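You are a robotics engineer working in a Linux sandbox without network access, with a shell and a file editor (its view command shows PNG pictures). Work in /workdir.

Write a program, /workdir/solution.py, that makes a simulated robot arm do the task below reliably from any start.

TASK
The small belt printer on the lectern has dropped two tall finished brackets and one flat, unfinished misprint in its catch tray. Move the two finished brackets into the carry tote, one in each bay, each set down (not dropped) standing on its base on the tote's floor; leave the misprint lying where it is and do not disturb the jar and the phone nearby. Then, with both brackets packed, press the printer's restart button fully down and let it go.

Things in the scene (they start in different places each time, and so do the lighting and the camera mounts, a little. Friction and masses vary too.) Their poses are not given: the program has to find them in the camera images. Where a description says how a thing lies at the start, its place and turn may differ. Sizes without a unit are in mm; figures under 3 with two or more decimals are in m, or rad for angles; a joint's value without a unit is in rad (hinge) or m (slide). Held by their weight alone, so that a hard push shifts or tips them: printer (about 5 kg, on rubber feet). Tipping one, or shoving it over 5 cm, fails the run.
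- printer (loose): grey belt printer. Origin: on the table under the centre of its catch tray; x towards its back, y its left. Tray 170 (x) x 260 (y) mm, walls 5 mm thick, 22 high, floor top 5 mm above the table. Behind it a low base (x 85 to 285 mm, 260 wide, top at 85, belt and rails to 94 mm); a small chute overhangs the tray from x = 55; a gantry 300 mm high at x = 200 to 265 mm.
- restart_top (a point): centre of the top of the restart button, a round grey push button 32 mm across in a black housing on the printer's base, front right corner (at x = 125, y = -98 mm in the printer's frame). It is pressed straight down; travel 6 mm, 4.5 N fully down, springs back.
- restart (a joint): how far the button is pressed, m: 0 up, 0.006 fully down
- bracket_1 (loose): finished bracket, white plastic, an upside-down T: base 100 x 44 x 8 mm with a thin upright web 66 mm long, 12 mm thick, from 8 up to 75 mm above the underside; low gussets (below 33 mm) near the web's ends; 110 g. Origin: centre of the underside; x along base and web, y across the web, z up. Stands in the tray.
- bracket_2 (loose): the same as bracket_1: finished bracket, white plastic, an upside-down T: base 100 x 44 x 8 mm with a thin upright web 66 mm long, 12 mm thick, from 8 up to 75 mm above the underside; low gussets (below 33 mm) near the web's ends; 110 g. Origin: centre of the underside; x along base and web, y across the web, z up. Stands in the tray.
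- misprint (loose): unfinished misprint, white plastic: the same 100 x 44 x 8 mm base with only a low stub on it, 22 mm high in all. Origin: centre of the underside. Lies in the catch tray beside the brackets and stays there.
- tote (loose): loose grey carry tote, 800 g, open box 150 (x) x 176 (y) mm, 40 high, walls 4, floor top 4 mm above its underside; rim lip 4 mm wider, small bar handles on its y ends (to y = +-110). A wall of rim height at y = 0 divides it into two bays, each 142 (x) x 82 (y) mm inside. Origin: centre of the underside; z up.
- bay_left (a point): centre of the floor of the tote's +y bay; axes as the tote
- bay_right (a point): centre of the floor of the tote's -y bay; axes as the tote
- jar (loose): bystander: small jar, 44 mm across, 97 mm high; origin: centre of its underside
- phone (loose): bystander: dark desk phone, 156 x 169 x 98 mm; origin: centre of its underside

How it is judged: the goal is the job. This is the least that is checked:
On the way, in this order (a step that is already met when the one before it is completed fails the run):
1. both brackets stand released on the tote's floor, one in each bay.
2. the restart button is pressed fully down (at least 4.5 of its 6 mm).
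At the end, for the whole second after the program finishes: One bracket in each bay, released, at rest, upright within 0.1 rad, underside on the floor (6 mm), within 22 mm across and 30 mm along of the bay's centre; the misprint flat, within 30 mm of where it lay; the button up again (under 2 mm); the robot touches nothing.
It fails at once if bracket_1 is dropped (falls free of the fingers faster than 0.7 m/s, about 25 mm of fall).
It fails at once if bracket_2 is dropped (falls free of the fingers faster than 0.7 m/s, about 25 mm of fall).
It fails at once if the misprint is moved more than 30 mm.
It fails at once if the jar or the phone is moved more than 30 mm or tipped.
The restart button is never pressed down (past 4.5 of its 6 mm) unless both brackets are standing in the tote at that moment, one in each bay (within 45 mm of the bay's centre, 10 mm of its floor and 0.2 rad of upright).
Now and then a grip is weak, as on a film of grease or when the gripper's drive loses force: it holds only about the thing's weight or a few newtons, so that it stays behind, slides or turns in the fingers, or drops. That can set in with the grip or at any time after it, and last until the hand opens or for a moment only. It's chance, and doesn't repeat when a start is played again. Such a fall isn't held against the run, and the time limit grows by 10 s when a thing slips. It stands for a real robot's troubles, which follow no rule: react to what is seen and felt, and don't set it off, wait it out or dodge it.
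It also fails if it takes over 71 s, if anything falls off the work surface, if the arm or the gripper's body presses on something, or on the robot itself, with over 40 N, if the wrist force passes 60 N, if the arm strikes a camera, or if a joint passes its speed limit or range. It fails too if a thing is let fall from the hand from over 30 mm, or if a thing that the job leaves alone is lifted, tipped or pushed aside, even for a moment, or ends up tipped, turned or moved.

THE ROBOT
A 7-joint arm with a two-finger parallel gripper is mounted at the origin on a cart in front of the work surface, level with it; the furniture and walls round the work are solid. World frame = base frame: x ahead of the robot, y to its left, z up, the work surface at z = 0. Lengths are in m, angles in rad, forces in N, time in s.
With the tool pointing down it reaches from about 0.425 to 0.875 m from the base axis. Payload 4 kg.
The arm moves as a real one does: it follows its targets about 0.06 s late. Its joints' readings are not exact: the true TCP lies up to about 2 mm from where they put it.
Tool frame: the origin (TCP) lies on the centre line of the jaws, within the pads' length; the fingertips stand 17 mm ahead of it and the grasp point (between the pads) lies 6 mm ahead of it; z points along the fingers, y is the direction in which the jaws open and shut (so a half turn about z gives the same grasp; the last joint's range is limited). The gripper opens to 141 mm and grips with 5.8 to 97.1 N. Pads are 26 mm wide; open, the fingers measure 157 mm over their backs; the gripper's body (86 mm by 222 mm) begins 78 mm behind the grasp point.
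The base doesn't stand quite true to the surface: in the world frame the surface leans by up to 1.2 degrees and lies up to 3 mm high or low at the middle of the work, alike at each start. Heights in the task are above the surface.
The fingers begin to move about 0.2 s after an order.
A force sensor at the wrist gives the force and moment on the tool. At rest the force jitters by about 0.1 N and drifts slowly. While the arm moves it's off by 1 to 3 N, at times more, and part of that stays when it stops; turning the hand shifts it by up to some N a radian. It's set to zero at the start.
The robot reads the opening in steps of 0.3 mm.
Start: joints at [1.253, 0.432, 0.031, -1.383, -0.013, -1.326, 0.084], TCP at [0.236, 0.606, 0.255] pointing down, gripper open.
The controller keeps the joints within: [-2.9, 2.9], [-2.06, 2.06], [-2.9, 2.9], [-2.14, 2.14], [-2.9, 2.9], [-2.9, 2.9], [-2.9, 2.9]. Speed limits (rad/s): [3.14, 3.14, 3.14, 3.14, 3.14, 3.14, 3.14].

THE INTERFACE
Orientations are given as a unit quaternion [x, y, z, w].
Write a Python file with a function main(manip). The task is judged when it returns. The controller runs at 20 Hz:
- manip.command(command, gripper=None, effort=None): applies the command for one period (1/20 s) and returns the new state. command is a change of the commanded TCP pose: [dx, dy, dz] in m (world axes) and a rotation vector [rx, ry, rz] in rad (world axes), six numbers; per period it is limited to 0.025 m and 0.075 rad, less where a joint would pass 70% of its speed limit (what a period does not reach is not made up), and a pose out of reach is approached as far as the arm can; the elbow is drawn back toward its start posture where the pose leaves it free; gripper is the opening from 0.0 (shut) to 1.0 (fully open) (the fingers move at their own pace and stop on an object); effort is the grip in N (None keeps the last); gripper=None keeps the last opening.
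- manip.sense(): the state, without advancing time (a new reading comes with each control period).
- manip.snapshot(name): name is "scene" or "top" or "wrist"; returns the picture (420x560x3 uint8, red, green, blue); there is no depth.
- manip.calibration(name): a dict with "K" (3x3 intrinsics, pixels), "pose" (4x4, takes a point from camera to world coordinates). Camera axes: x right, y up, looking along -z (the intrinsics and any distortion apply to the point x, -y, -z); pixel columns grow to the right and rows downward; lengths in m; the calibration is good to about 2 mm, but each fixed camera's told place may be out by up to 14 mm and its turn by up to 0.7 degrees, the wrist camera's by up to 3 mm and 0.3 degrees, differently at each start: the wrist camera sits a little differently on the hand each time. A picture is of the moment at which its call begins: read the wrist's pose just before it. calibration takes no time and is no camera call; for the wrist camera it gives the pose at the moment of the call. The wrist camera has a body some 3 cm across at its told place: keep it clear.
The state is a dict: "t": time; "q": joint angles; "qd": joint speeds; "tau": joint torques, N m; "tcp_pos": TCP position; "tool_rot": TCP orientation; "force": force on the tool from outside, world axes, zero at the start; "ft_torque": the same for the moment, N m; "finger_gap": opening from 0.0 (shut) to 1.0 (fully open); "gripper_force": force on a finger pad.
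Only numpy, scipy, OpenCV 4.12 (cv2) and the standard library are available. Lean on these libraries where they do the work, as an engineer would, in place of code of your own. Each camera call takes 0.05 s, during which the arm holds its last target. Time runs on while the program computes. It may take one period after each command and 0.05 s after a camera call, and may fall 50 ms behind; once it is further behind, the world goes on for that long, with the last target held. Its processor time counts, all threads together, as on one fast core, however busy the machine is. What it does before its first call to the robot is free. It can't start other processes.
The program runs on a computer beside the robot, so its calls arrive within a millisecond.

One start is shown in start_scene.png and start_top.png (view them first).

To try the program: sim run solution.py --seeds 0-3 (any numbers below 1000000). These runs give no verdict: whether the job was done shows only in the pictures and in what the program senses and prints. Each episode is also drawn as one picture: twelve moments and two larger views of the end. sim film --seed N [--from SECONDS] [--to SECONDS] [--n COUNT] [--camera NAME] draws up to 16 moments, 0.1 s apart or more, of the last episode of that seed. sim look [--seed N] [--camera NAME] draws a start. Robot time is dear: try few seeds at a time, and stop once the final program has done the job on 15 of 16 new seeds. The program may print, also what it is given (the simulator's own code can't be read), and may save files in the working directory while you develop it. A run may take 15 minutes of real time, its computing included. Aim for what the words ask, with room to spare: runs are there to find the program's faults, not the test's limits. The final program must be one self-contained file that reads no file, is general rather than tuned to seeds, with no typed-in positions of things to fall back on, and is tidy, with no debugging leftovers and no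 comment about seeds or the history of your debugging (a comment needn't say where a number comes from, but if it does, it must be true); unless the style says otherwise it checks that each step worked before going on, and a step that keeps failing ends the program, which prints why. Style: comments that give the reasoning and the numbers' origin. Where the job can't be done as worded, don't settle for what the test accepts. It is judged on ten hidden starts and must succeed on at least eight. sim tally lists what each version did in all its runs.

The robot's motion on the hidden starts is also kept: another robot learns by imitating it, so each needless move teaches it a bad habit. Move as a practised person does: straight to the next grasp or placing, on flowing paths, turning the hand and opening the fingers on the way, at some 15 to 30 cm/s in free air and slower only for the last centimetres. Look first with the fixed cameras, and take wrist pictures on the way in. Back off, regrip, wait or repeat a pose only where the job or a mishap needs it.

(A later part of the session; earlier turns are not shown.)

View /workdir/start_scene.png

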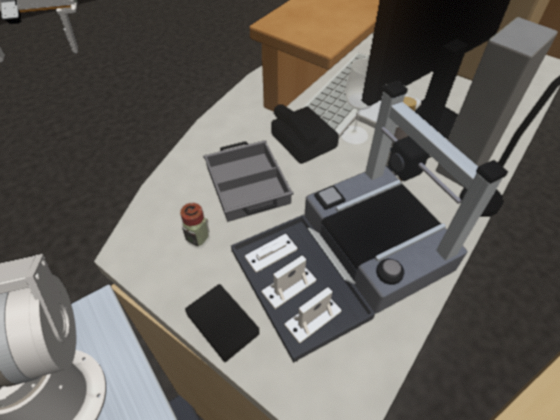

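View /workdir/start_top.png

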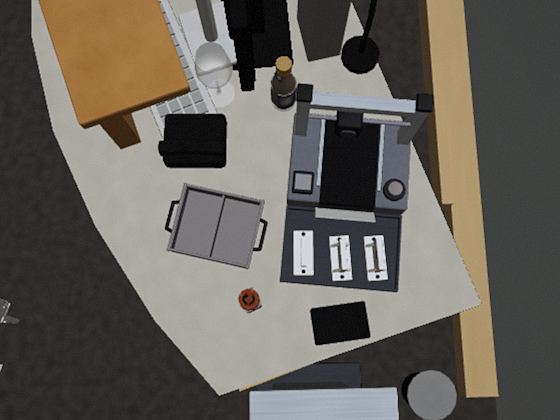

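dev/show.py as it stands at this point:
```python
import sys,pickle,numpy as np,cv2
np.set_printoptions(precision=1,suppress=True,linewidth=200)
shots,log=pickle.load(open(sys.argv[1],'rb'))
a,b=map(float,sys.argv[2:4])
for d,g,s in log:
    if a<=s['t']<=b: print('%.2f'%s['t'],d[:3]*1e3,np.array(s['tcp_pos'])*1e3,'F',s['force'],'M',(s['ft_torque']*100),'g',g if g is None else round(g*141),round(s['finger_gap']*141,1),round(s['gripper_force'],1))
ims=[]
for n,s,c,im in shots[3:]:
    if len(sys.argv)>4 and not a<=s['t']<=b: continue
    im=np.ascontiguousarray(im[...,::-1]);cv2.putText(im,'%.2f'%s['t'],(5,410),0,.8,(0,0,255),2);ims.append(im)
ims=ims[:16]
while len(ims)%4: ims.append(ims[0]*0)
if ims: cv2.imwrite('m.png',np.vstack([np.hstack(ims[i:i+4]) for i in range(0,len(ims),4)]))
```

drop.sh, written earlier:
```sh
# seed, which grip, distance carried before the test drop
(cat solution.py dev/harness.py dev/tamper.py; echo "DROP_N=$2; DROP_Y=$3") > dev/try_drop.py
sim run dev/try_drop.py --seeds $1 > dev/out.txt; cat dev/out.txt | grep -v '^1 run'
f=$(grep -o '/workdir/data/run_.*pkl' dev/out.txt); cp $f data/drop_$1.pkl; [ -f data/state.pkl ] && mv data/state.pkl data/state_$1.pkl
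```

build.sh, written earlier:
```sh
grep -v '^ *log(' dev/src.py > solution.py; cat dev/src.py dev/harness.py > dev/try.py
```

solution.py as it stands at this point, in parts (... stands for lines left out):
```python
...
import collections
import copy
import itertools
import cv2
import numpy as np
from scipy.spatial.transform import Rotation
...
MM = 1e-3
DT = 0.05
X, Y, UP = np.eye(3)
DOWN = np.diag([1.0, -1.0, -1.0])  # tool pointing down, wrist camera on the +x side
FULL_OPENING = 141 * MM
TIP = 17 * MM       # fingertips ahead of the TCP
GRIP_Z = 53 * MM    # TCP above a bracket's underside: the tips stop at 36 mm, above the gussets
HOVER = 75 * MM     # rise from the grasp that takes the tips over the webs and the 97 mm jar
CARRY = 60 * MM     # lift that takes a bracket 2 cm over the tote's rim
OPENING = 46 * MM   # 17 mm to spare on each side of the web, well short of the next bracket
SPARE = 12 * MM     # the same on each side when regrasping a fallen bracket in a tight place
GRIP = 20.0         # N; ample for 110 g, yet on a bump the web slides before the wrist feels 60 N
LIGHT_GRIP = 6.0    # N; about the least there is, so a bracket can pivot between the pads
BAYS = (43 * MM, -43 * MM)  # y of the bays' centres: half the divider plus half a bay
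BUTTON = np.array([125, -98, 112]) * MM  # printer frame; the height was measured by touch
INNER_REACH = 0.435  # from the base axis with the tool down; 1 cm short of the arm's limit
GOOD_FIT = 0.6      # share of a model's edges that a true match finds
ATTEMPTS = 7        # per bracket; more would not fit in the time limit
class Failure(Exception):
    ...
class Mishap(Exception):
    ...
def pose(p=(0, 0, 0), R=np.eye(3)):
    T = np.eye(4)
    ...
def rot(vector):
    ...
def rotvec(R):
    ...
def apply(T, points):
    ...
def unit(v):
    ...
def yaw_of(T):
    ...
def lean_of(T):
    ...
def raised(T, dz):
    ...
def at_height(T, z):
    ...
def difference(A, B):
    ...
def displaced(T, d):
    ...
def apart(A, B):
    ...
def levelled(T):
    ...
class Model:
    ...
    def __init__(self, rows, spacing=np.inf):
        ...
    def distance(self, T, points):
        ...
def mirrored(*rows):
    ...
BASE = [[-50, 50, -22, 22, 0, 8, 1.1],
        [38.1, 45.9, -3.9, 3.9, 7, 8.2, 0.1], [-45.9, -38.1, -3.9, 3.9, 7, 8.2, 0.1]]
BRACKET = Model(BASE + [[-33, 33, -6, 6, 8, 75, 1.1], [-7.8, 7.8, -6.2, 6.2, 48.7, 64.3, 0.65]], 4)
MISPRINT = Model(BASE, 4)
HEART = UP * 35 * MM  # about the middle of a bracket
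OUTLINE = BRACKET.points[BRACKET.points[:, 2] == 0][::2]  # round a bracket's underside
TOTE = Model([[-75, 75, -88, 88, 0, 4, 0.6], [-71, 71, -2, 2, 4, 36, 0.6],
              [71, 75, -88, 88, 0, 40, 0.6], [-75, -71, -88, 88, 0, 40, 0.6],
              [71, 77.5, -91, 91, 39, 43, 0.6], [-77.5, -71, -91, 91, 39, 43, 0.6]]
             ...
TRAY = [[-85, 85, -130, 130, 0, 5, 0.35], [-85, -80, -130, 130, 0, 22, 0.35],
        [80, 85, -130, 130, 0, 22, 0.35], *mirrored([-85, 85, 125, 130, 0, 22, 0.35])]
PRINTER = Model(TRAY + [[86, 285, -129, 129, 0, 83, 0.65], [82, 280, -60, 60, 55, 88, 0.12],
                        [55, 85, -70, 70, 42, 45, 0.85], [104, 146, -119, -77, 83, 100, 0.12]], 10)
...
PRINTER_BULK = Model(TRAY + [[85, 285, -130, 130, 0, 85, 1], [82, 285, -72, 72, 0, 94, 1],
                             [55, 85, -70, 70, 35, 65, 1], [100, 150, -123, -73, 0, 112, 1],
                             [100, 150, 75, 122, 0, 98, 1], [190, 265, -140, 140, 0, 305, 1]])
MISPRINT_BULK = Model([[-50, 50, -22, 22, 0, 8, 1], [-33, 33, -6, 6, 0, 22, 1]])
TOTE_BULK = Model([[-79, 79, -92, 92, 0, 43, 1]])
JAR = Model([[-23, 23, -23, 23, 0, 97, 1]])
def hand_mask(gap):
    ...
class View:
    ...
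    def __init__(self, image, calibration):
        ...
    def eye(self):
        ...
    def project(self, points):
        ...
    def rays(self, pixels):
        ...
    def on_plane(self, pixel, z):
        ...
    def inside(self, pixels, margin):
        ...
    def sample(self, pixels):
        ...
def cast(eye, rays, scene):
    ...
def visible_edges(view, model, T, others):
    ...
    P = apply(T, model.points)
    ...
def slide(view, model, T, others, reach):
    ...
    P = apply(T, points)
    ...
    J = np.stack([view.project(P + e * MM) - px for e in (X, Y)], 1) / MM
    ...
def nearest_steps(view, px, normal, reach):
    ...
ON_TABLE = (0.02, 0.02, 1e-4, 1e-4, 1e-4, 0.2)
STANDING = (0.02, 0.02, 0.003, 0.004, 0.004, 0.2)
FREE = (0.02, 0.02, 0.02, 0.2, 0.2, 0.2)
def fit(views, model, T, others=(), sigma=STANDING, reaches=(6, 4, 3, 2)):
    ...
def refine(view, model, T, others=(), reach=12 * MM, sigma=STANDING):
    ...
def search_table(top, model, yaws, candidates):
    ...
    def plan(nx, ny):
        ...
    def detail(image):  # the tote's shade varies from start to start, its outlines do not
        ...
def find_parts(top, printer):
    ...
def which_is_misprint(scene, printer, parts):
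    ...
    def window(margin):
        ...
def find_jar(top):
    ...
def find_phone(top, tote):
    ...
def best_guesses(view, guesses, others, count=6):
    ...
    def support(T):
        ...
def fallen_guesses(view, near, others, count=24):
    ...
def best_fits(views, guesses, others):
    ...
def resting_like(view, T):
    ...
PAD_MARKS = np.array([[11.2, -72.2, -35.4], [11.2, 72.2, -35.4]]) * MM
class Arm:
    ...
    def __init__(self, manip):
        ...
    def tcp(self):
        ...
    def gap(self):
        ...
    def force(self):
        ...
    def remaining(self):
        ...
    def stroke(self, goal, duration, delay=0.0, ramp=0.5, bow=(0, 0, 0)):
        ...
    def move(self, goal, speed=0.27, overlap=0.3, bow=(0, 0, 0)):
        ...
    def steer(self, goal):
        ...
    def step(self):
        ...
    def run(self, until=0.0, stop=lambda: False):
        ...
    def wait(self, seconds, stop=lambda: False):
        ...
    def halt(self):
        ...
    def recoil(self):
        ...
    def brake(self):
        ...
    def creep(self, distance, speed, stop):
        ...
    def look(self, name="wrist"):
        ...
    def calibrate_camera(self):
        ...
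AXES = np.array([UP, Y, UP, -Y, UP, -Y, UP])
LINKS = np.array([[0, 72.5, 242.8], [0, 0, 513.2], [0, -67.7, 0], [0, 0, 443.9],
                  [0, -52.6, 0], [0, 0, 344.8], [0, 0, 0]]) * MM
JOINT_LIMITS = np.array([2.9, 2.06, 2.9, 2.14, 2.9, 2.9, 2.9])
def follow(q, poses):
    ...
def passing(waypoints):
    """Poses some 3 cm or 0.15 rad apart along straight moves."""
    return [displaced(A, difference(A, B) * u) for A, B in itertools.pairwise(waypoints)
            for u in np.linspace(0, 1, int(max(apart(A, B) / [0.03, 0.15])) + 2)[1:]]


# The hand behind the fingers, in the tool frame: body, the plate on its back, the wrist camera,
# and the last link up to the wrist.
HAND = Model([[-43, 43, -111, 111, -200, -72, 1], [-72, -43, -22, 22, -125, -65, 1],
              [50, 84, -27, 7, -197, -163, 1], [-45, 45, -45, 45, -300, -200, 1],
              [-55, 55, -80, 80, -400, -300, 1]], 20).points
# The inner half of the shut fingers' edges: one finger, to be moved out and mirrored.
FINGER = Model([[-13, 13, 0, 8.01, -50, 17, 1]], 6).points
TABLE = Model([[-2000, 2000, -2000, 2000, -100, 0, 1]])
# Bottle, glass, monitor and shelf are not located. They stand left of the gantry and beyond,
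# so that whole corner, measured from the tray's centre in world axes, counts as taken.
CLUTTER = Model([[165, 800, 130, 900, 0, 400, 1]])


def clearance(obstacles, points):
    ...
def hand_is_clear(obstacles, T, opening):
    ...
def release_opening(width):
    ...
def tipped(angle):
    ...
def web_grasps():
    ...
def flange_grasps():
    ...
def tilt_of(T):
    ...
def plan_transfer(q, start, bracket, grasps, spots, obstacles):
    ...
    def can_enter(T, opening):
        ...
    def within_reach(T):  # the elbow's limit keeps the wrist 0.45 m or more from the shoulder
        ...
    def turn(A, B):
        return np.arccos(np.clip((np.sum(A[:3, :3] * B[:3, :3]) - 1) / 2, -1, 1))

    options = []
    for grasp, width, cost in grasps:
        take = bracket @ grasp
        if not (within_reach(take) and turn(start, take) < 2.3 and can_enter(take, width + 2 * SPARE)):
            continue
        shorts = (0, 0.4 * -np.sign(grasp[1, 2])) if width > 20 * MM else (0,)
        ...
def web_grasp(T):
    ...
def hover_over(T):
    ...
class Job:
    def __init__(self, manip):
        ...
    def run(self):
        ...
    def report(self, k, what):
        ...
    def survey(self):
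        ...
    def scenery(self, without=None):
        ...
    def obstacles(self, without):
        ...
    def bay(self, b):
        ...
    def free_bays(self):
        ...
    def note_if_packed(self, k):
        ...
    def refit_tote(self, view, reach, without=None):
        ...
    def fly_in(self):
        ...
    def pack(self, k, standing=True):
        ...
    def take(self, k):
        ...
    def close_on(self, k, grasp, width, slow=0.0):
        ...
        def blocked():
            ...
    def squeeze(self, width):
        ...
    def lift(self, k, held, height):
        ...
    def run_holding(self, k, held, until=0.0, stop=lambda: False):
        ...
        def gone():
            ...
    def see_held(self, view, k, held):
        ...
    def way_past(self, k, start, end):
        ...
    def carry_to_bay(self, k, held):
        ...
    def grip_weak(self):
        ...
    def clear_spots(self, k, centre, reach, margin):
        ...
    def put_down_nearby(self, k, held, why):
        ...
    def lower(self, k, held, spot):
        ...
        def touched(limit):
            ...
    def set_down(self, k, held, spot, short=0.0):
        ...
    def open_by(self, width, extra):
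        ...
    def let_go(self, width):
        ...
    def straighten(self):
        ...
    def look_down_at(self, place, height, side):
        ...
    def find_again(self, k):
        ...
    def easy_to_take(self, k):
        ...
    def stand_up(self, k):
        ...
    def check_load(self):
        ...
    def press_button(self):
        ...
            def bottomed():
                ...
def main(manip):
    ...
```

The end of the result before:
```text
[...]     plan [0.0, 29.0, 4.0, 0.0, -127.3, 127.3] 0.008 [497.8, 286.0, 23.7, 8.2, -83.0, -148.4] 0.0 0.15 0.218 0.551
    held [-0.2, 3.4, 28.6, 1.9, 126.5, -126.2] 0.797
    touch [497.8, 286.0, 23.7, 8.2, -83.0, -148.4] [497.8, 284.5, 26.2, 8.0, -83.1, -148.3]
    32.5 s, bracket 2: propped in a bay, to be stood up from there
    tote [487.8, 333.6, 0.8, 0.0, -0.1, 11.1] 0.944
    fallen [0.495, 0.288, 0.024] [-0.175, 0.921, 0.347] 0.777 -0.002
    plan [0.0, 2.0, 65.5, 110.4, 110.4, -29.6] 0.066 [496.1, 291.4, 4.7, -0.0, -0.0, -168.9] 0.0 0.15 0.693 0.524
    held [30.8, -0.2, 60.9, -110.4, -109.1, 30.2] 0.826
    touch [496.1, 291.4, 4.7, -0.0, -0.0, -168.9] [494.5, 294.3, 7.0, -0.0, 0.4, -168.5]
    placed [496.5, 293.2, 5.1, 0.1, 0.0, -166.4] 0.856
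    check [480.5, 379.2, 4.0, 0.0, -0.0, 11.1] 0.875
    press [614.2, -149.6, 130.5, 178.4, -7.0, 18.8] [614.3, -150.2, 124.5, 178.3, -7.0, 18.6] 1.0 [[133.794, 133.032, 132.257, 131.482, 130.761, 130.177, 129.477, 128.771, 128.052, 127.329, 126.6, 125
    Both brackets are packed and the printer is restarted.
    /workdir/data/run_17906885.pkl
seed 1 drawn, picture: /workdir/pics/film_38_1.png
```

```bash
cd /workdir; python3 dev/show.py data/drop_1.pkl 20.3 21.5 | cut -c1-150; sim film --seed 1 --from 20 --to 48 --n 16
```

```text
20.32 [ 0.  -0.2 -1. ] [554.4 144.5  54.7] F [-0.8  0.2  0.2] M [28.5  6.1 -0.1] g 32 32.1 0.0
20.38 [ 0.  -0.2 -0.8] [554.4 144.3  53.7] F [-0.8 -0.2  0.3] M [28.6  6.1  1.3] g 32 32.1 0.0
20.43 [ 0.  -0.1 -0.6] [554.5 144.1  52.9] F [-0.3  0.4 -0.3] M [28.9  5.7  1.4] g 32 32.1 0.0
20.48 [ 0.  -0.1 -0.5] [554.5 143.9  52.3] F [-0.7  0.2 -0.1] M [28.7  6.8  0. ] g 32 32.1 0.0
20.52 [ 0.  -0.1 -0.3] [554.5 143.8  51.8] F [-0.6  0.2  0.2] M [29.4  5.8  0. ] g 0 32.1 0.0
20.57 [ 0.  -0.  -0.1] [554.5 143.7  51.5] F [-0.9  0.   0. ] M [29.   6.  -0.2] g 0 32.1 0.0
20.62 [ 0. -0. -0.] [554.6 143.7  51.4] F [-0.8 -0.1 -0. ] M [30.3  4.9  0. ] g 0 32.1 0.0
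20.68 [0. 0. 0.] [554.5 143.7  51.3] F [-0.7  0.   0.3] M [28.3  5.4 -0.2] g 0 32.1 0.0
20.73 [0. 0. 0.] [554.5 143.7  51.3] F [-0.9 -0.2  0.3] M [29.   6.2  0.2] g 0 28.8 0.0
20.77 [0. 0. 0.] [554.4 143.6  51.3] F [-0.8  0.1  0.4] M [29.6  6.2  0.6] g 0 23.3 0.0
20.82 [0. 0. 0.] [554.4 143.6  51.3] F [-0.8  0.2  0.4] M [29.   5.1 -0.2] g 0 16.6 0.0
20.88 [0. 0. 0.] [554.3 143.5  51.3] F [-1.2  0.1  0.1] M [-2.2 -4.7  1.6] g 0 9.7 1.4
20.93 [0. 0. 0.] [554.3 143.4  51.3] F [-0.6 -0.   1. ] M [29.4 -1.5  2. ] g 0 8.0 20.0
20.98 [0.  0.  0.1] [554.3 143.5  51.3] F [-0.3  0.   0.3] M [25.7 -2.4  1.2] g 0 8.0 20.0
21.02 [0.  0.  0.6] [554.2 143.5  51.3] F [-0.3  0.   0.2] M [26.3 -4.4  2.5] g 0 8.0 20.0
21.07 [0.  0.  1.3] [554.1 143.5  51.3] F [-0.7 -0.1  0.2] M [25.4 -3.2  1.8] g 0 8.0 20.0
21.12 [0.  0.  2.1] [553.7 143.3  51.4] F [ 0.   0.6 -0.2] M [34.2 -6.5  3.2] g 0 8.0 6.2
21.18 [0. 0. 3.] [552.4 142.9  51.9] F [-1.   0.4 -2.2] M [34.4  7.5  0.1] g 0 8.0 4.8
21.23 [0.  0.  3.8] [551.9 142.7  54.4] F [-1.8 -0.  -2.2] M [36.3 10.8 -0.5] g 0 8.0 4.6
21.27 [0.  0.  4.5] [552.2 142.8  58.5] F [-0.7  0.7 -1.3] M [37.5  7.4  0. ] g 0 8.0 4.6
21.32 [0.  0.  5.1] [552.8 143.   63.6] F [-1.   0.2 -0.9] M [31.9  6.   0.2] g 0 5.5 0.0
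21.38 [0.  0.  5.5] [553.4 143.1  69.5] F [-1.2 -0.8 -0.4] M [30.1  4.7  0.1] g 0 1.9 0.0
21.43 [0.  0.  4.3] [553.9 143.2  75.6] F [-0.7 -0.1  0.8] M [27.2  6.1 -0.6] g 0 0.6 0.0
21.48 [0.  0.  3.7] [554.5 143.4  80.9] F [-0.3  0.3  0.5] M [27.2  3.9  0.8] g 0 0.6 0.0
picture: /workdir/pics/part_1_1.png
```

View /workdir/pics/part_1_1.png

```bash
cd /workdir; sed -n '/^# -* the job/,$p' dev/src.py
```

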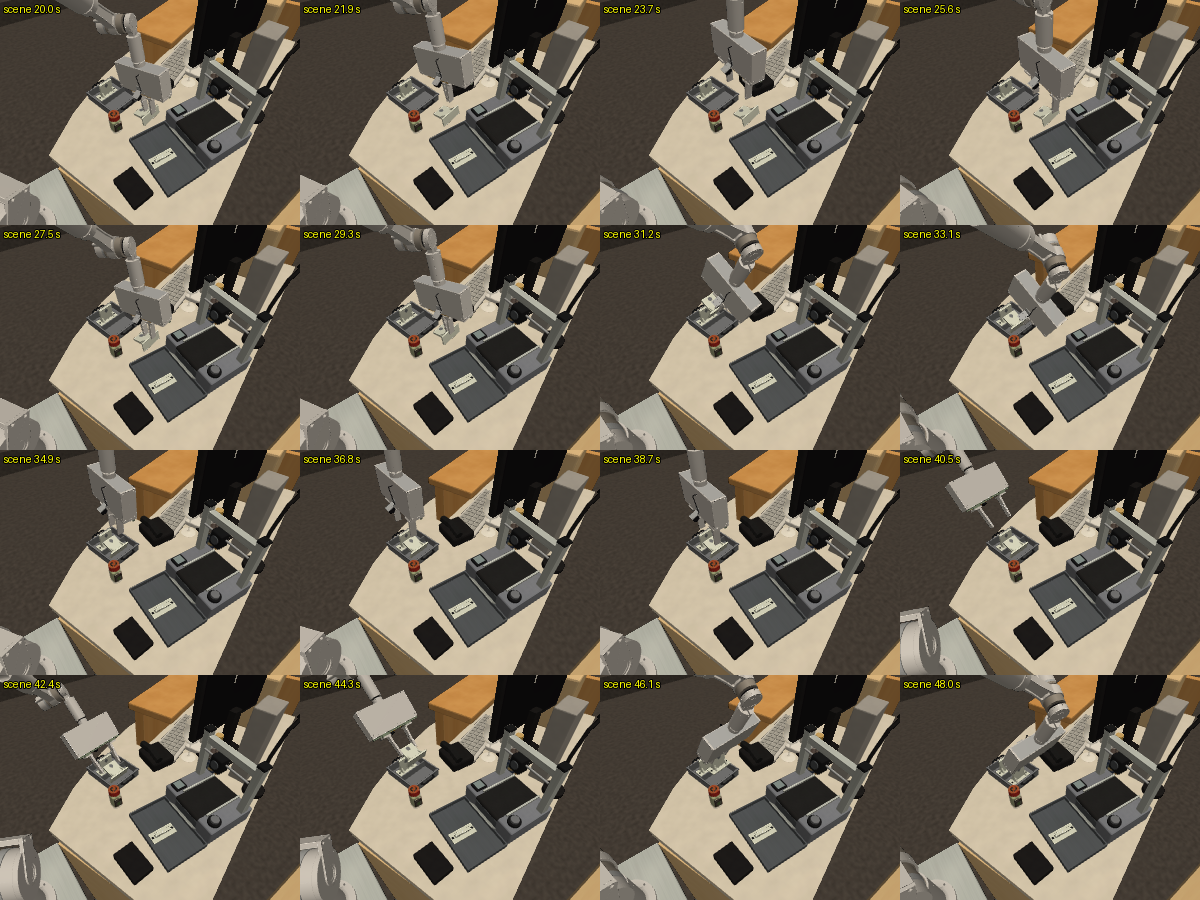

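```text
# ---------------------------------------------------------------- the job

def web_grasp(T):
    """The tool in the frame of a bracket standing at T, jaws across the web. Close to the robot
    the hand pitches a little, so that the wrist stays where the arm can reach."""
    pitch = max(INNER_REACH - np.hypot(*T[:2, 3]), 0) / LINKS[5, 2]
    return pose(UP * GRIP_Z, rot(Y * pitch) @ DOWN)


def hover_over(T):
    return raised(levelled(T) @ web_grasp(T), HOVER)


class Job:
    def __init__(self, manip):
        self.arm = Arm(manip)
        self.top = self.top_error = None  # the top picture, and the shift that corrects it
        self.printer = self.tote = self.misprint = self.jar = None  # poses
        self.brackets = []       # poses, in the order they are packed
        self.packed = {}         # bracket index -> bay index
        self.origin = pose()     # where the bracket in hand was taken from
        self.width = 0.0         # the gap at which the fingers met it
        self.tote_view = None    # the latest wrist picture of a bracket that had been let go

    def run(self):
        self.survey()
        self.fly_in()
        for k in (0, 1):
            self.pack(k)
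        self.check_load()
        self.press_button()

    def report(self, k, what):
        print(f"{self.arm.state['t']:.1f} s, bracket {k + 1}: {what}")

    # -- what stands where

    def survey(self):
        self.arm.calibrate_camera()
        self.top, scene = self.arm.look("top"), self.arm.look("scene")
        # The printer's tray faces the robot; the tote repeats itself after half a turn.
        self.printer, share = search_table(self.top, PRINTER, np.radians(np.arange(-45, 46, 6)), 2)
        if share < 0.5:
            raise Failure("the top camera does not show the printer")
        self.tote, share = search_table(self.top, TOTE, np.radians(np.arange(-90, 90, 7.5)), 4)
        if share < 0.5:
            raise Failure("the top camera does not show the tote")
        parts = find_parts(self.top, self.printer)
        self.misprint = parts.pop(which_is_misprint(scene, self.printer, parts))
        # The nearer bracket goes first, and to the farther bay, so neither passes over the other.
        self.brackets = sorted(map(levelled, parts), key=lambda T: apart(T, self.tote)[0])
        self.jar = find_jar(self.top)

    def scenery(self, without=None):
        """Everything modelled for the cameras, except one bracket."""
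        return [(PRINTER, self.printer), (TOTE, self.tote), (MISPRINT, self.misprint),
                *((BRACKET, T) for k, T in enumerate(self.brackets) if k != without)]

    def obstacles(self, without):
        return [(PRINTER_BULK, self.printer), (TOTE, self.tote), (MISPRINT_BULK, self.misprint),
                (JAR, self.jar), (BRACKET, self.brackets[1 - without])]

    def bay(self, b):
        return levelled(self.tote @ pose([0, BAYS[b], 4 * MM]))

    def free_bays(self):
        """Farthest from the printer first."""
        return sorted(set(range(2)) - set(self.packed.values()),
                      key=lambda b: -apart(self.bay(b), self.printer)[0])

    def note_if_packed(self, k):
        """Count bracket k as packed if it stands well inside the job's limits in a free bay."""
        self.packed.pop(k, None)
        for b in self.free_bays():
            offset = apply(np.linalg.inv(self.bay(b)), self.brackets[k][:3, 3])
            if np.all(np.abs(offset) < np.array([22, 16, 10]) * MM) and lean_of(self.brackets[k]) < 0.08:
                self.packed[k] = b
        return k in self.packed

    def refit_tote(self, view, reach, without=None):
        brackets = [(BRACKET, T) for k, T in enumerate(self.brackets) if k != without]
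        tote, share = refine(view, TOTE, self.tote, brackets, reach)
        log('tote', tote, share)
        if share > 0.5:
            self.tote = tote
        return share > 0.5

    def fly_in(self):
        """Head for the first bracket. A picture some 12 cm short of it shows the tray, and so the
        top camera's error, which is nearly the same for everything on the table."""
        arm = self.arm
        arm.opening = OPENING
        arm.move(hover_over(self.brackets[0]))
        for until in (0.65, 0.0):
            arm.run(until)
            view = arm.look()
            printer, share = refine(view, PRINTER, self.printer, self.scenery()[1:], 35 * MM)
            log('printer', printer, share)
            if share > 0.45:
                break
        else:
            raise Failure("the wrist camera does not show the printer where the top camera did")
        self.top_error = shift = pose((printer - self.printer)[:3, 3] * [1, 1, 0])
        self.printer, self.tote, self.misprint, self.jar, *self.brackets = (
            shift @ T for T in (self.printer, self.tote, self.misprint, self.jar, *self.brackets))
        arm.steer(hover_over(self.brackets[0]))
        arm.step()  # keeps the arm moving between two fits
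        self.refit_tote(view, 15 * MM)

    # -- moving a bracket

    def pack(self, k, standing=True):
        self.packed.pop(k, None)
        for _ in range(ATTEMPTS):
            try:
                if standing:
                    self.carry_to_bay(k, self.take(k))
                else:
                    self.find_again(k)
                    if not self.note_if_packed(k) and not self.easy_to_take(k):
                        self.stand_up(k)
                if self.note_if_packed(k):
                    return
                standing = True
            except Mishap as mishap:
                self.report(k, mishap)
                standing = False
        raise Failure(f"bracket {k + 1} is not in its bay after {ATTEMPTS} attempts")

    def take(self, k):
        """Grasp a standing bracket by its web. Returns its pose in the tool frame."""
        arm = self.arm
        arm.opening = OPENING
        hover = hover_over(self.brackets[k])
        if np.any(apart(arm.goal, hover) > [MM, 0.01]):
            arm.move(hover)
        arm.run(0.2)
        T, share = refine(arm.look(), BRACKET, levelled(self.brackets[k]), self.scenery(k))
        log('bracket', self.brackets[k], T, share)
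        if share < GOOD_FIT:
            raise Mishap("not standing where it was")
        self.brackets[k] = T = levelled(T)
        arm.steer(hover_over(T))
        self.origin = T
        return self.close_on(k, web_grasp(T), 12 * MM)

    def close_on(self, k, grasp, width, slow=0.0):
        """Come in along the fingers, creeping over the last `slow`, and grip bracket k, which is
        `width` wide there. Returns its pose in the tool frame."""
        arm, T = self.arm, self.brackets[k] @ grasp
        arm.move(T @ pose(-UP * slow), 0.17)
        if slow:
            arm.move(T, 0.025, 0.15)
        rest = arm.force

        def blocked():
            return np.linalg.norm(arm.force - rest) > 10  # motion alone stays under 6 N

        if not arm.run(0.15, blocked):
            arm.opening = 0  # the fingers start 0.2 s later, when the hand has arrived
            arm.run(stop=blocked)
        if blocked():
            arm.recoil()
            self.let_go(width)
            raise Mishap("the fingers met something on the way in")
        self.squeeze(width)
        return np.linalg.inv(grasp)

    def squeeze(self, width):
        arm = self.arm
        arm.opening = 0
        arm.wait(0.8, lambda: not self.grip_weak())
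        self.width = arm.gap
        if abs(self.width - width) > 4 * MM:
            self.let_go(max(self.width, width))
            raise Mishap(f"the fingers stopped {self.width / MM:.0f} mm apart")

    def lift(self, k, held, height):
        """Start the lift; False if the grip has gone weak. If that happens while the bracket is
        still on its floor, gripping afresh is enough."""
        arm, grasp = self.arm, self.arm.goal
        for _ in range(3):
            arm.move(raised(grasp, height), 0.17)
            if not self.run_holding(k, held, 0.3, self.grip_weak):
                return True
            if arm.tcp[2, 3] > grasp[2, 3] + 6 * MM:
                break
            self.report(k, "weak grip at lift-off, gripping again")
            arm.halt()
            arm.move(grasp, 0.08)
            arm.run()
            self.open_by(self.width, 18 * MM)
            self.squeeze(self.width)
        return False

    def run_holding(self, k, held, until=0.0, stop=lambda: False):
        """Arm.run with a bracket in the hand; the jaws snapping shut tell that it has gone."""
        arm = self.arm

        def gone():
            return arm.gap < self.width - 5 * MM

        stopped = arm.run(until, lambda: gone() or stop())
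        self.brackets[k] = arm.tcp @ held
        if gone():
            arm.brake()
            raise Mishap("slipped out of the fingers")
        return stopped

    def see_held(self, view, k, held):
        """The held bracket's pose in the tool frame, as the wrist picture shows it."""
        others = self.scenery(k)
        T, share = fit([view], BRACKET, view.tcp @ held, others, FREE)
        log('held', np.linalg.inv(view.tcp) @ T, share)
        if share < GOOD_FIT:
            # Between the pads it can only slide along them and turn about the jaws' axis.
            guesses = [view.tcp @ pose([x * MM, 0, z * MM], rot(Y * a)) @ held for x in (-12, 0, 12)
                       for z in (0, 10, 20, 30) for a in np.arange(-0.6, 0.61, 0.15)]
            T, share = best_fits([view], best_guesses(view, guesses, others), others)[0]
            log('held again', np.linalg.inv(view.tcp) @ T, share)
        if share > GOOD_FIT:
            held = np.linalg.inv(view.tcp) @ T
        self.brackets[k] = view.tcp @ held
        return held

    def way_past(self, k, start, end):
        """Extra height and sideways bow of the shortest carry that clears everything. The jar
        often stands close to the straight line."""
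        s = np.linspace(0, 1, 21)
        d = difference(start, end)
        straight = np.array([apply(displaced(start, d * u), OUTLINE) for u in s])
        side = unit(np.cross(UP, d[:3]) + 1e-9)
        ways = sorted(itertools.product((0, 0.02, 0.04, 0.06), np.arange(-6, 7) * 0.012),
                      key=lambda way: 2 * way[0] + abs(way[1]))
        near = [(m, T) for m, T in self.obstacles(k) if m is JAR or m is PRINTER_BULK or m is BRACKET]
        for height, bow in ways:
            path = straight + UP * height + np.sin(np.pi * s)[:, None, None] * bow * side
            # Keep 2 cm off, or as much as there is at the two ends.
            gaps = (model.distance(T, path).min(1) for model, T in near)
            if all(g.min() > min(20 * MM, 0.8 * g[0], 0.8 * g[-1]) > 0 for g in gaps):
                return height, bow * side
        return 0.07, np.zeros(3)

    def carry_to_bay(self, k, held):
        arm, b, origin = self.arm, self.free_bays()[0], self.origin
        height, bow = self.way_past(k, raised(origin, CARRY), raised(self.bay(b), CARRY))
        log('way', height, bow)
        height += CARRY
        if not self.lift(k, held, height):
            return self.put_down_nearby(k, held, "the grip has gone weak")
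        seen = self.see_held(arm.look(), k, held)
        if np.any(apart(held, seen) > [8 * MM, 0.1]):
            return self.put_down_nearby(k, seen, "slid in the fingers")
        arm.move(raised(self.bay(b), height) @ np.linalg.inv(held), bow=bow)
        if self.run_holding(k, held, 0.25, self.grip_weak):
            return self.put_down_nearby(k, held, "the grip has gone weak")
        view = arm.look()
        seen = self.see_held(view, k, held)
        slid = np.any(apart(held, seen) > [8 * MM, 0.1])  # less is within what one picture can tell
        held = seen if slid else held
        self.run_holding(k, held, arm.remaining - DT)
        if not self.refit_tote(view, 10 * MM):
            self.run_holding(k, held)
            if not self.refit_tote(arm.look(), 40 * MM):
                arm.move(raised(origin, height) @ np.linalg.inv(held), bow=bow)
                self.set_down(k, held, origin)
                raise Failure("the wrist camera does not show the tote")
        above = raised(self.bay(b), height) @ np.linalg.inv(held)
        if slid:
            arm.move(above, 0.15)
        else:
            arm.steer(above)
        self.set_down(k, held, self.bay(b))

    def grip_weak(self):
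        return self.arm.state["gripper_force"] < GRIP / 2

    def clear_spots(self, k, centre, reach, margin):
        """Places near `centre`, on the tray's floor or on the table between tray and tote, where
        bracket k can stand `margin` clear of everything. Nearest first."""
        steps = np.arange(-reach, reach + MM, 0.01)
        spots = sorted((pose([dx, dy, 5 * MM - centre[2, 3]]) @ levelled(centre)
                        for dx in steps[np.abs(steps) < 0.025] for dy in steps),
                       key=lambda T: apart(T, centre)[0])
        for spot in spots:
            outline = apply(spot, OUTLINE + UP * (margin + 2 * MM))  # tested above the floors
            if (all(model.distance(T, outline).min() > margin for model, T in self.obstacles(k))
                    and TOTE_BULK.distance(self.tote, outline).min() > margin):
                on_tray = np.all(np.abs(apply(np.linalg.inv(self.printer), spot[:3, 3])[:2]) < [0.085, 0.13])
                yield raised(spot, 0 if on_tray else -5 * MM)

    def put_down_nearby(self, k, held, why):
        """A failing grip may let the bracket fall at any moment: stand it on the nearest clear
        place, where it can be taken anew."""
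        arm = self.arm
        self.report(k, why)
        arm.brake()
        self.run_holding(k, held, DT)
        if not self.grip_weak():  # it holds again, so there is time to see how far it slid
            held = self.see_held(arm.look(), k, held)
        here = arm.goal @ held
        spots = [self.origin, *map(self.bay, self.free_bays())]
        spots += itertools.islice(self.clear_spots(k, here, 0.04, 8 * MM), 1)
        spot = min(spots, key=lambda T: np.linalg.norm((T - here)[:2, 3]))
        log('nearby', here, spot)
        if np.linalg.norm((spot - here)[:2, 3]) > 10 * MM:
            height = max(here[2, 3], 55 * MM)  # over the rims, also if it has slid
            if height > here[2, 3] + 3 * MM:
                arm.move(at_height(here, height) @ np.linalg.inv(held), 0.15)
            arm.move(at_height(spot, height) @ np.linalg.inv(held), 0.2, 0.15)
        self.set_down(k, held, spot)

    def lower(self, k, held, spot):
        """Lower the bracket towards `spot` until it is felt to touch something."""
        arm = self.arm
        arm.move(raised(spot @ np.linalg.inv(held), 7 * MM), 0.15, 0.25)  # room for errors of height
        forces = collections.deque([arm.force[2]], 6)

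        def touched(limit):
            forces.append(arm.force[2])  # against a recent reading, as turning shifts the sensor
            return forces[-1] - forces[0] > limit

        if self.run_holding(k, held, 0.1, lambda: touched(6)):
            arm.recoil()
        else:
            # A weak grip lets the web slide up unfelt, so the search ends below the floor anyway.
            arm.creep(15 * MM, 0.025, lambda: touched(3))
        self.brackets[k] = arm.tcp @ held
        log('touch', spot, self.brackets[k])

    def set_down(self, k, held, spot, short=0.0):
        """Stand the bracket on `spot`, let go, rise and look at it. If `short` is given it lands
        on an edge, that angle short of upright, and is then tipped onto its base."""
        arm = self.arm
        for _ in range(3):
            landing = spot @ tipped(short)
            self.lower(k, held, landing)
            if self.brackets[k][2, 3] < landing[2, 3] + 10 * MM:
                break
            # Too early: it hangs lower in the fingers than thought, or has met a rim.
            self.report(k, "touched early")
            arm.move(raised(arm.goal, 8 * MM), 0.1)
            self.run_holding(k, held)
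            view = arm.look()
            held = self.see_held(view, k, held)
            tote = self.tote
            if TOTE_BULK.distance(tote, spot[:3, 3]) < 0 and self.refit_tote(view, 25 * MM):
                spot = self.tote @ np.linalg.inv(tote) @ spot
            again = at_height(spot @ tipped(short), self.brackets[k][2, 3] + 10 * MM)
            arm.move(again @ np.linalg.inv(held), 0.1)
            self.run_holding(k, held)
        else:
            raise Failure(f"bracket {k + 1} does not get down to the floor")
        if short:
            arm.effort = LIGHT_GRIP
            arm.wait(0.3)
            arm.move(pose(((spot - landing) @ np.linalg.inv(held))[:3, 3]) @ arm.goal, 0.04)
            arm.run()
        self.let_go(self.width)
        if lean_of(spot) > 0.5:
            raise Mishap("propped in a bay, to be stood up from there")
        arm.run(0.3)
        self.tote_view = arm.look()
        T, share = refine(self.tote_view, BRACKET, spot, self.scenery(k), 8 * MM)
        log('placed', T, share)
        if share < GOOD_FIT:
            raise Mishap("not seen standing after it was let go")
        self.brackets[k] = T

    def open_by(self, width, extra):
        """Start opening, and wait until the gap is `extra` more than `width`."""
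        arm = self.arm
        arm.opening = release_opening(width)
        if not arm.wait(1.0, lambda: arm.gap > min(width + extra, arm.opening - MM)):
            raise Failure("the gripper does not open")
        arm.effort = GRIP

    def let_go(self, width):
        """Open clear of something `width` wide and start back along the fingers."""
        arm = self.arm
        self.open_by(width, 6 * MM)
        arm.move(arm.goal @ pose(-UP * HOVER), 0.2)

    # -- after a fall

    def straighten(self):
        """Rise clear of everything, then point the hand down and away from the robot."""
        arm, leaning = self.arm, tilt_of(self.arm.goal) > 0.2
        if arm.goal[2, 3] < (0.17 if leaning else 0.12):
            arm.move(at_height(arm.goal, 0.18 if leaning else 0.13), 0.2)
        if leaning:
            arm.move(pose(arm.goal[:3, 3], DOWN), overlap=0.2)

    def look_down_at(self, place, height, side):
        """A wrist picture with `place` in the middle of the part that the hand leaves free."""
        arm = self.arm
        self.straighten()
        arm.run(0.3)
        arm.opening = 0.11  # out of the picture's middle
        xy = place[:2] + [-0.035, side]
        arm.move(pose([*xy * max(INNER_REACH / np.hypot(*xy), 1), height], DOWN), 0.22)
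        arm.run()
        return arm.look()

    def find_again(self, k):
        """Look for bracket k round where it was last known to be."""
        arm, last = self.arm, self.brackets[k]
        upright = at_height(levelled(last), 5 * MM)
        if lean_of(last) < 0.3 and tilt_of(arm.goal) < 0.2:
            # Often it has stayed behind or landed on its base, and one picture from above shows so.
            arm.opening = OPENING
            hover = hover_over(upright)
            arm.move(at_height(hover, max(hover[2, 3], arm.goal[2, 3])), 0.2)
            arm.run()
            arm.wait(0.6, lambda: arm.gap > 0.7 * OPENING)
            self.tote_view = arm.look()
            T, share = refine(self.tote_view, BRACKET, upright, self.scenery(k), 25 * MM)
            log('quick', T, share)
            if share > 0.78:
                self.brackets[k] = T
                return
        place = last[:3, 3]
        for height in (0.19, 0.27):
            first = self.look_down_at(place, height, 0.035)
            self.refit_tote(first, 30 * MM, without=k)
            others = self.scenery(k)
            guesses = [T for T, _ in best_fits([first], fallen_guesses(first, place, others), others)[:4]]
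            # A second picture from the other side fixes its height and lean.
            self.tote_view = self.look_down_at(apply(guesses[0], HEART), 0.17, -0.05)
            views = [first, self.tote_view]
            guesses += [slide(first, BRACKET, P, others, 15 * MM) for T in guesses[:2] for P in resting_like(first, T)]
            fits = best_fits(views, [T for T, _ in best_fits(views, guesses, others)[:4]], others)
            for T, share in fits:
                gap = clearance([(TABLE, pose()), *self.obstacles(k)], apply(T, BRACKET.points))
                log('fallen', T[:3, 3], T[:3, 2], share, gap)
                if share > 0.55 and abs(gap) < 7 * MM:  # resting on something
                    self.brackets[k] = raised(T, max(-gap, 0))
                    return
        raise Failure(f"bracket {k + 1} cannot be found")

    def easy_to_take(self, k):
        T = self.brackets[k]
        return lean_of(T) < 0.1 and hand_is_clear(self.obstacles(k), levelled(T) @ web_grasp(T), OPENING)

    def stand_up(self, k):
        """Take a bracket that lies or leans and stand it in a bay or, if the leaning hand has no
        room there, on a clear place from which it can be taken in the usual way. If it lies too
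        near the printer even for that, first prop it in a bay, where there is more room."""
        arm, T = self.arm, self.brackets[k]
        obstacles = [(TABLE, pose()), (CLUTTER, pose(self.printer[:3, 3])), *self.obstacles(k),
                     *((model, self.top_error @ P) for model, P in find_phone(self.top, self.tote))]
        spots = [(self.bay(b), 0) for b in self.free_bays()]
        for y, turn in itertools.product(np.arange(-0.09, 0.24, 0.03), (0, -0.5, 0.5)):
            centre = self.printer @ pose([-0.015, y, 0], rot(UP * turn))
            spots += [(spot, 1) for spot in self.clear_spots(k, centre, 0, 8 * MM)]
        begin = np.array(arm.state["q"]), arm.goal, T
        plan = plan_transfer(*begin, web_grasps(), spots, obstacles)
        if plan is None:
            # Tipped by 1.02 rad and moved back 17 mm, its web lies just over a bay's wall.
            propped = [(self.bay(b) @ pose(Y * side * 17 * MM) @ tipped(side * 1.02), 0)
                       for b in self.free_bays() for side in (1, -1)]
            propped = [p for p in propped if p[0][:3, 2] @ T[:3, 2] < 0.8 or apart(p[0], T)[0] > 0.03]
            plan = plan_transfer(*begin, flange_grasps(), propped, obstacles)
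        if plan is None:
            raise Failure(f"bracket {k + 1} has fallen where the hand has no room to take it")
        grasp, width, spot, short, height = plan
        log('plan', grasp, width, spot, short, height, tilt_of(T @ grasp), tilt_of(spot @ tipped(short) @ grasp))
        entry = T @ grasp @ pose(-UP * HOVER)
        arm.opening = width + 2 * SPARE
        arm.move(at_height(entry, height), 0.22)
        arm.move(entry, 0.15)
        arm.run(0.2)
        held = self.close_on(k, grasp, width, slow=20 * MM)
        arm.move(at_height(arm.goal, height), 0.12)
        self.run_holding(k, held, 0.2)
        held = self.see_held(arm.look(), k, held)
        arm.move(at_height(spot @ tipped(short) @ np.linalg.inv(held), height), 0.2, 0.2)
        self.run_holding(k, held, 0.2)
        self.set_down(k, held, spot, short)
        self.straighten()

    # -- the button

    def check_load(self):
        """The button may only be pressed with both brackets in place: make sure, in the latest
        picture of the tote, that packing one has not upset the other."""
        for k in (0, 1, 0):
            T, share = refine(self.tote_view, BRACKET, self.brackets[k], self.scenery(k), 5 * MM)
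            log('check', T, share)
            self.brackets[k] = T
            if share > GOOD_FIT and self.note_if_packed(k):
                return
            self.pack(k, standing=False)
        raise Failure("the brackets do not both stay in their bays")

    def press_button(self):
        """Press with the shut fingertips. The hand leans 12 degrees back, which keeps the wrist
        camera 3 cm clear of the gantry, so it is the tips' rear edge that touches."""
        arm = self.arm
        R = rot(UP * yaw_of(self.printer)) @ rot(-Y * np.radians(12)) @ DOWN
        touch = pose(apply(self.printer, BUTTON) - R @ [-9 * MM, 0, TIP], R)
        arm.opening = 0
        arm.move(raised(touch, 35 * MM))
        for _ in range(3):
            arm.move(raised(touch, 5 * MM), 0.1)
            arm.run(0.1)
            rest, trace = arm.force[2], []

            def bottomed():
                trace.append((arm.tcp[2, 3], arm.force[2] - rest))
                return trace[-1][1] > 9  # twice what the spring gives when fully down

            stopped = arm.creep(22 * MM, 0.015, bottomed)
            arm.wait(0.1)
            # The spring shows as some millimetres of moderate force before the hard stop.
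            sprung = [z for z, force in trace if 1.5 < force < 6]
            log('press', touch, arm.tcp, stopped, np.array(trace)[-14:].T * [[1000], [1]])
            arm.move(raised(touch, 35 * MM), 0.15)
            if stopped and sprung and max(sprung) - min(sprung) > 2 * MM:
                arm.run()
                return
            arm.run()
            printer, share = refine(arm.look(), PRINTER, self.printer, (), 25 * MM)
            if share > 0.45:
                self.printer = printer
                touch = pose(apply(self.printer, BUTTON) - R @ [-9 * MM, 0, TIP], R)
        raise Failure("the restart button was not felt to go down")


def main(manip):
    job = Job(manip)
    try:
        job.run()
        print("Both brackets are packed and the printer is restarted.")
    except Failure as failure:
        job.arm.run()
        print(f"Stopped: {failure}.")
```

```bash
cd /workdir; python3 - <<'E'
s=open('dev/src.py').read()
def R(a,b):
    global s
    assert s.count(a)==1,(a,s.count(a)); s=s.replace(a,b)
def between(a,b,new):
    global s
    i=s.index(a);j=s.index(b,i);s=s[:i]+new+s[j:]
R("""        arm.move(at_height(arm.goal, height), 0.12)
        self.run_holding(k, held, 0.2)
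        held = self.see_held(arm.look(), k, held)
""","""        self.lift(k, held, height - arm.goal[2, 3])  # if weak later on, there is nowhere nearer to go
        self.run_holding(k, held, 0.2)
        held, _ = self.see_held(arm.look(), k, held)
""")
R('''        """The held bracket's pose in the tool frame, as the wrist picture shows it."""''','''        """Check the bracket's pose in the tool frame against a wrist picture. Returns the pose
        to go on with, and whether it has slid by more than one picture's error."""''')
R("""        if share > GOOD_FIT:
            held = np.linalg.inv(view.tcp) @ T
        self.brackets[k] = view.tcp @ held
        return held
""","""        slid = share > GOOD_FIT and np.any(apart(view.tcp @ held, T) > [9 * MM, 0.1])
        self.brackets[k] = T if slid else view.tcp @ held
        return np.linalg.inv(view.tcp) @ self.brackets[k], slid
""")
R("""        seen = self.see_held(arm.look(), k, held)
        if np.any(apart(held, seen) > [8 * MM, 0.1]):
            return self.put_down_nearby(k, seen, "slid in the fingers")
""","""        held, slid = self.see_held(arm.look(), k, held)
        if slid:
            return self.put_down_nearby(k, held, "slid in the fingers")
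""")
between("        seen = self.see_held(view, k, held)\n","        self.run_holding(k, held, arm.remaining - DT)","        held, slid = self.see_held(view, k, held)\n")
R("self.run_holding(k, held, arm.remaining - DT)","self.run_holding(k, held, max(arm.remaining - DT, 0))  # keeps moving between two fits")
R("            held = self.see_held(arm.look(), k, held)\n","            held, _ = self.see_held(arm.look(), k, held)\n")
R("            held = self.see_held(view, k, held)\n","            held, _ = self.see_held(view, k, held)\n")
R("arm.creep(15 * MM, 0.025","arm.creep(22 * MM, 0.025")
R("            self.open_by(self.width, 18 * MM)\n","            self.open_by(self.width, 18 * MM)\n")
R("stays under 6 N","gives up to about 6 N")
R("N; ample for 110 g, yet on a bump the web slides before the wrist feels 60 N","N; ample for 110 g, yet light enough that a bump slides the web in the pads")
R("# The inner half of the shut fingers' edges: one finger, to be moved out and mirrored.","# One finger with the jaws shut; it is moved out by half the opening and mirrored.")
R("[-13, 13, 0, 8.01, -50, 17, 1]","[-13, 13, 0, 8, -50, 17, 1]")
between("        R = rot(UP * yaw_of(self.printer)) @ rot(-Y","        raise Failure(\"the restart","""        arm.opening = 0
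        for _ in range(3):
            R = rot(UP * yaw_of(self.printer)) @ rot(-Y * np.radians(12)) @ DOWN
            touch = pose(apply(self.printer, BUTTON) - R @ [-9 * MM, 0, TIP], R)
            arm.move(raised(touch, 35 * MM))
            arm.move(raised(touch, 5 * MM), 0.1)
            arm.run(0.1)
            rest, trace = arm.force[2], []

            def bottomed():
                trace.append((arm.tcp[2, 3], arm.force[2] - rest))
                return trace[-1][1] > 9  # twice what the spring gives when fully down

            stopped = arm.creep(22 * MM, 0.015, bottomed)
            arm.move(raised(touch, 35 * MM), 0.15)
            arm.run()
            # A miss would meet a hard stop too, but not some millimetres of spring before it.
            sprung = [z for z, force in trace if 1.5 < force < 6]
            log('press', touch, stopped, np.ptp(sprung or [0]), trace[-1][0])
            if stopped and sprung and np.ptp(sprung) > 2 * MM:
                return
            printer, share = refine(arm.look(), PRINTER, self.printer, (), 25 * MM)
            if share > 0.45:
                self.printer = printer
""")
R("    def scenery(self, without=None):\n        \"\"\"Everything modelled for the cameras, except one bracket.\"\"\"","    def scenery(self, without=None):\n        \"\"\"Everything modelled for the cameras, less the bracket `without`.\"\"\"")
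R("    def pack(self, k, standing=True):\n","    def pack(self, k, standing=True):\n        \"\"\"Get bracket k into a free bay; `standing` says that it is known to stand where noted.\"\"\"\n")
R("    def carry_to_bay(self, k, held):\n","    def carry_to_bay(self, k, held):\n        \"\"\"Up, across and down in one sweep, with a picture at each of its two slow corners.\"\"\"\n")
R('''        """Places near `centre`, on the tray's floor or on the table between tray and tote, where
        bracket k can stand `margin` clear of everything. Nearest first."""''','''        """Places on the tray's floor or the table, up to `reach` left or right of `centre`, where
        bracket k can stand `margin` clear of everything. Nearest first."""''')
open('dev/src.py','w').write(s)
E
bash dev/build.sh; cp dev/src.py dev/src_keep.py
sed -i 's/shorts = (0, 0.4 \* -np.sign(grasp\[1, 2\]))/shorts = (0.4 * -np.sign(grasp[1, 2]),)/' dev/src.py; bash dev/drop.sh 7 1 0.12 | sed -n '1,2p;9,$p' | cut -c1-170; cp dev/src_keep.py dev/src.py; bash dev/drop.sh 6 1 -0.01 | sed -n '1,2p;8,$p'| cut -c1-170
```

```text
seed 7: ran (20.14 s, 0.29 s of it while the program computed)
  peaks (forces smoothed over 0.04 s; joint_speed as a share of its limit): {'wrist_N': 15.69, 'joint_speed': 0.19}
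    held [1.3, -0.0, 53.0, 179.5, -0.0, -1.8] 0.94
    TEST DROP 5.7417
    6.0 s, bracket 1: the grip has gone weak
    nearby [482.0, 298.4, 65.5, -0.0, 0.0, 0.1] [479.1, 280.4, 5.3, 0.0, 0.0, -0.4]
    6.3 s, bracket 1: slipped out of the fingers
    quick [497.0, 287.0, 4.5, 0.1, -0.0, -4.0] 0.958
    bracket [489.4, -14.0, 5.0, 0.0, 0.0, -11.3] [490.8, -14.3, 6.1, 0.1, -0.0, -10.4] 0.897
    way 0.04 [-0.0, -0.0, 0.0]
    held [0.9, 0.0, 53.1, 179.5, -0.3, -1.8] 0.899
    held [0.3, -0.0, 56.0, 179.7, -0.1, -1.8] 0.951
    tote [478.9, 324.1, 0.5, 0.0, -0.0, -0.5] 0.899
    touch [479.2, 367.1, 4.6, 0.0, 0.0, -0.5] [478.9, 366.1, 4.7, -0.1, 0.1, -0.4]
    placed [478.6, 366.5, 3.9, -0.0, -0.0, -0.2] 0.979
    check [496.9, 286.3, 4.7, 0.1, -0.1, -4.0] 0.91
    press [626.1, -125.0, 130.5, 178.3, -8.2, 18.7] 1.0 0.006 0.124
    Both brackets are packed and the printer is restarted.
    /workdir/data/run_18013725.pkl
seed 7 drawn, picture: /workdir/pics/film_39_7.png
seed 6: ran (21.44 s, 0.24 s of it while the program computed)
  peaks (forces smoothed over 0.04 s; joint_speed as a share of its limit): {'wrist_N': 42.29, 'joint_speed': 0.24}
    way 0.0 [-0.0, -0.0, 0.0]
    TEST DROP 4.1917
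    4.4 s, bracket 1: weak grip at lift-off, gripping again
    held [1.7, -0.1, 54.3, 179.5, -0.2, -1.9] 0.918
    held [1.5, -0.0, 55.6, 179.5, -0.4, -1.9] 0.877
    tote [403.0, 295.6, -0.8, 0.0, -0.0, 24.4] 0.739
    touch [385.3, 334.7, 3.2, 0.0, 0.0, 24.4] [384.9, 333.7, 3.1, -0.1, 0.1, 24.5]
    placed [385.2, 334.5, 2.0, 0.0, -0.0, 24.6] 0.975
    bracket [449.8, 10.4, 5.0, 0.0, 0.0, 4.3] [450.9, 11.5, 4.7, 0.1, -0.0, 2.8] 0.947
    way 0.0 [-0.0, -0.0, 0.0]
    held [1.1, -0.2, 53.9, 179.5, -0.1, -2.1] 0.878
    held [0.4, -0.0, 56.1, 179.7, -0.5, -1.8] 0.921
    tote [403.5, 295.5, 0.1, 0.0, -0.1, 24.5] 0.786
    touch [421.3, 256.4, 4.1, 0.0, 0.0, 24.5] [421.0, 255.5, 3.4, -0.1, 0.1, 24.6]
    placed [421.1, 256.1, 2.6, 0.0, 0.0, 24.6] 0.884
    check [385.3, 336.1, 1.7, 0.0, -0.0, 24.4] 0.839
    press [608.9, -64.0, 130.5, -177.9, -11.3, -18.7] 1.0 0.006 0.124
    Both brackets are packed and the printer is restarted.
    /workdir/data/run_18050718.pkl
seed 6 drawn, picture: /workdir/pics/film_40_6.png
```

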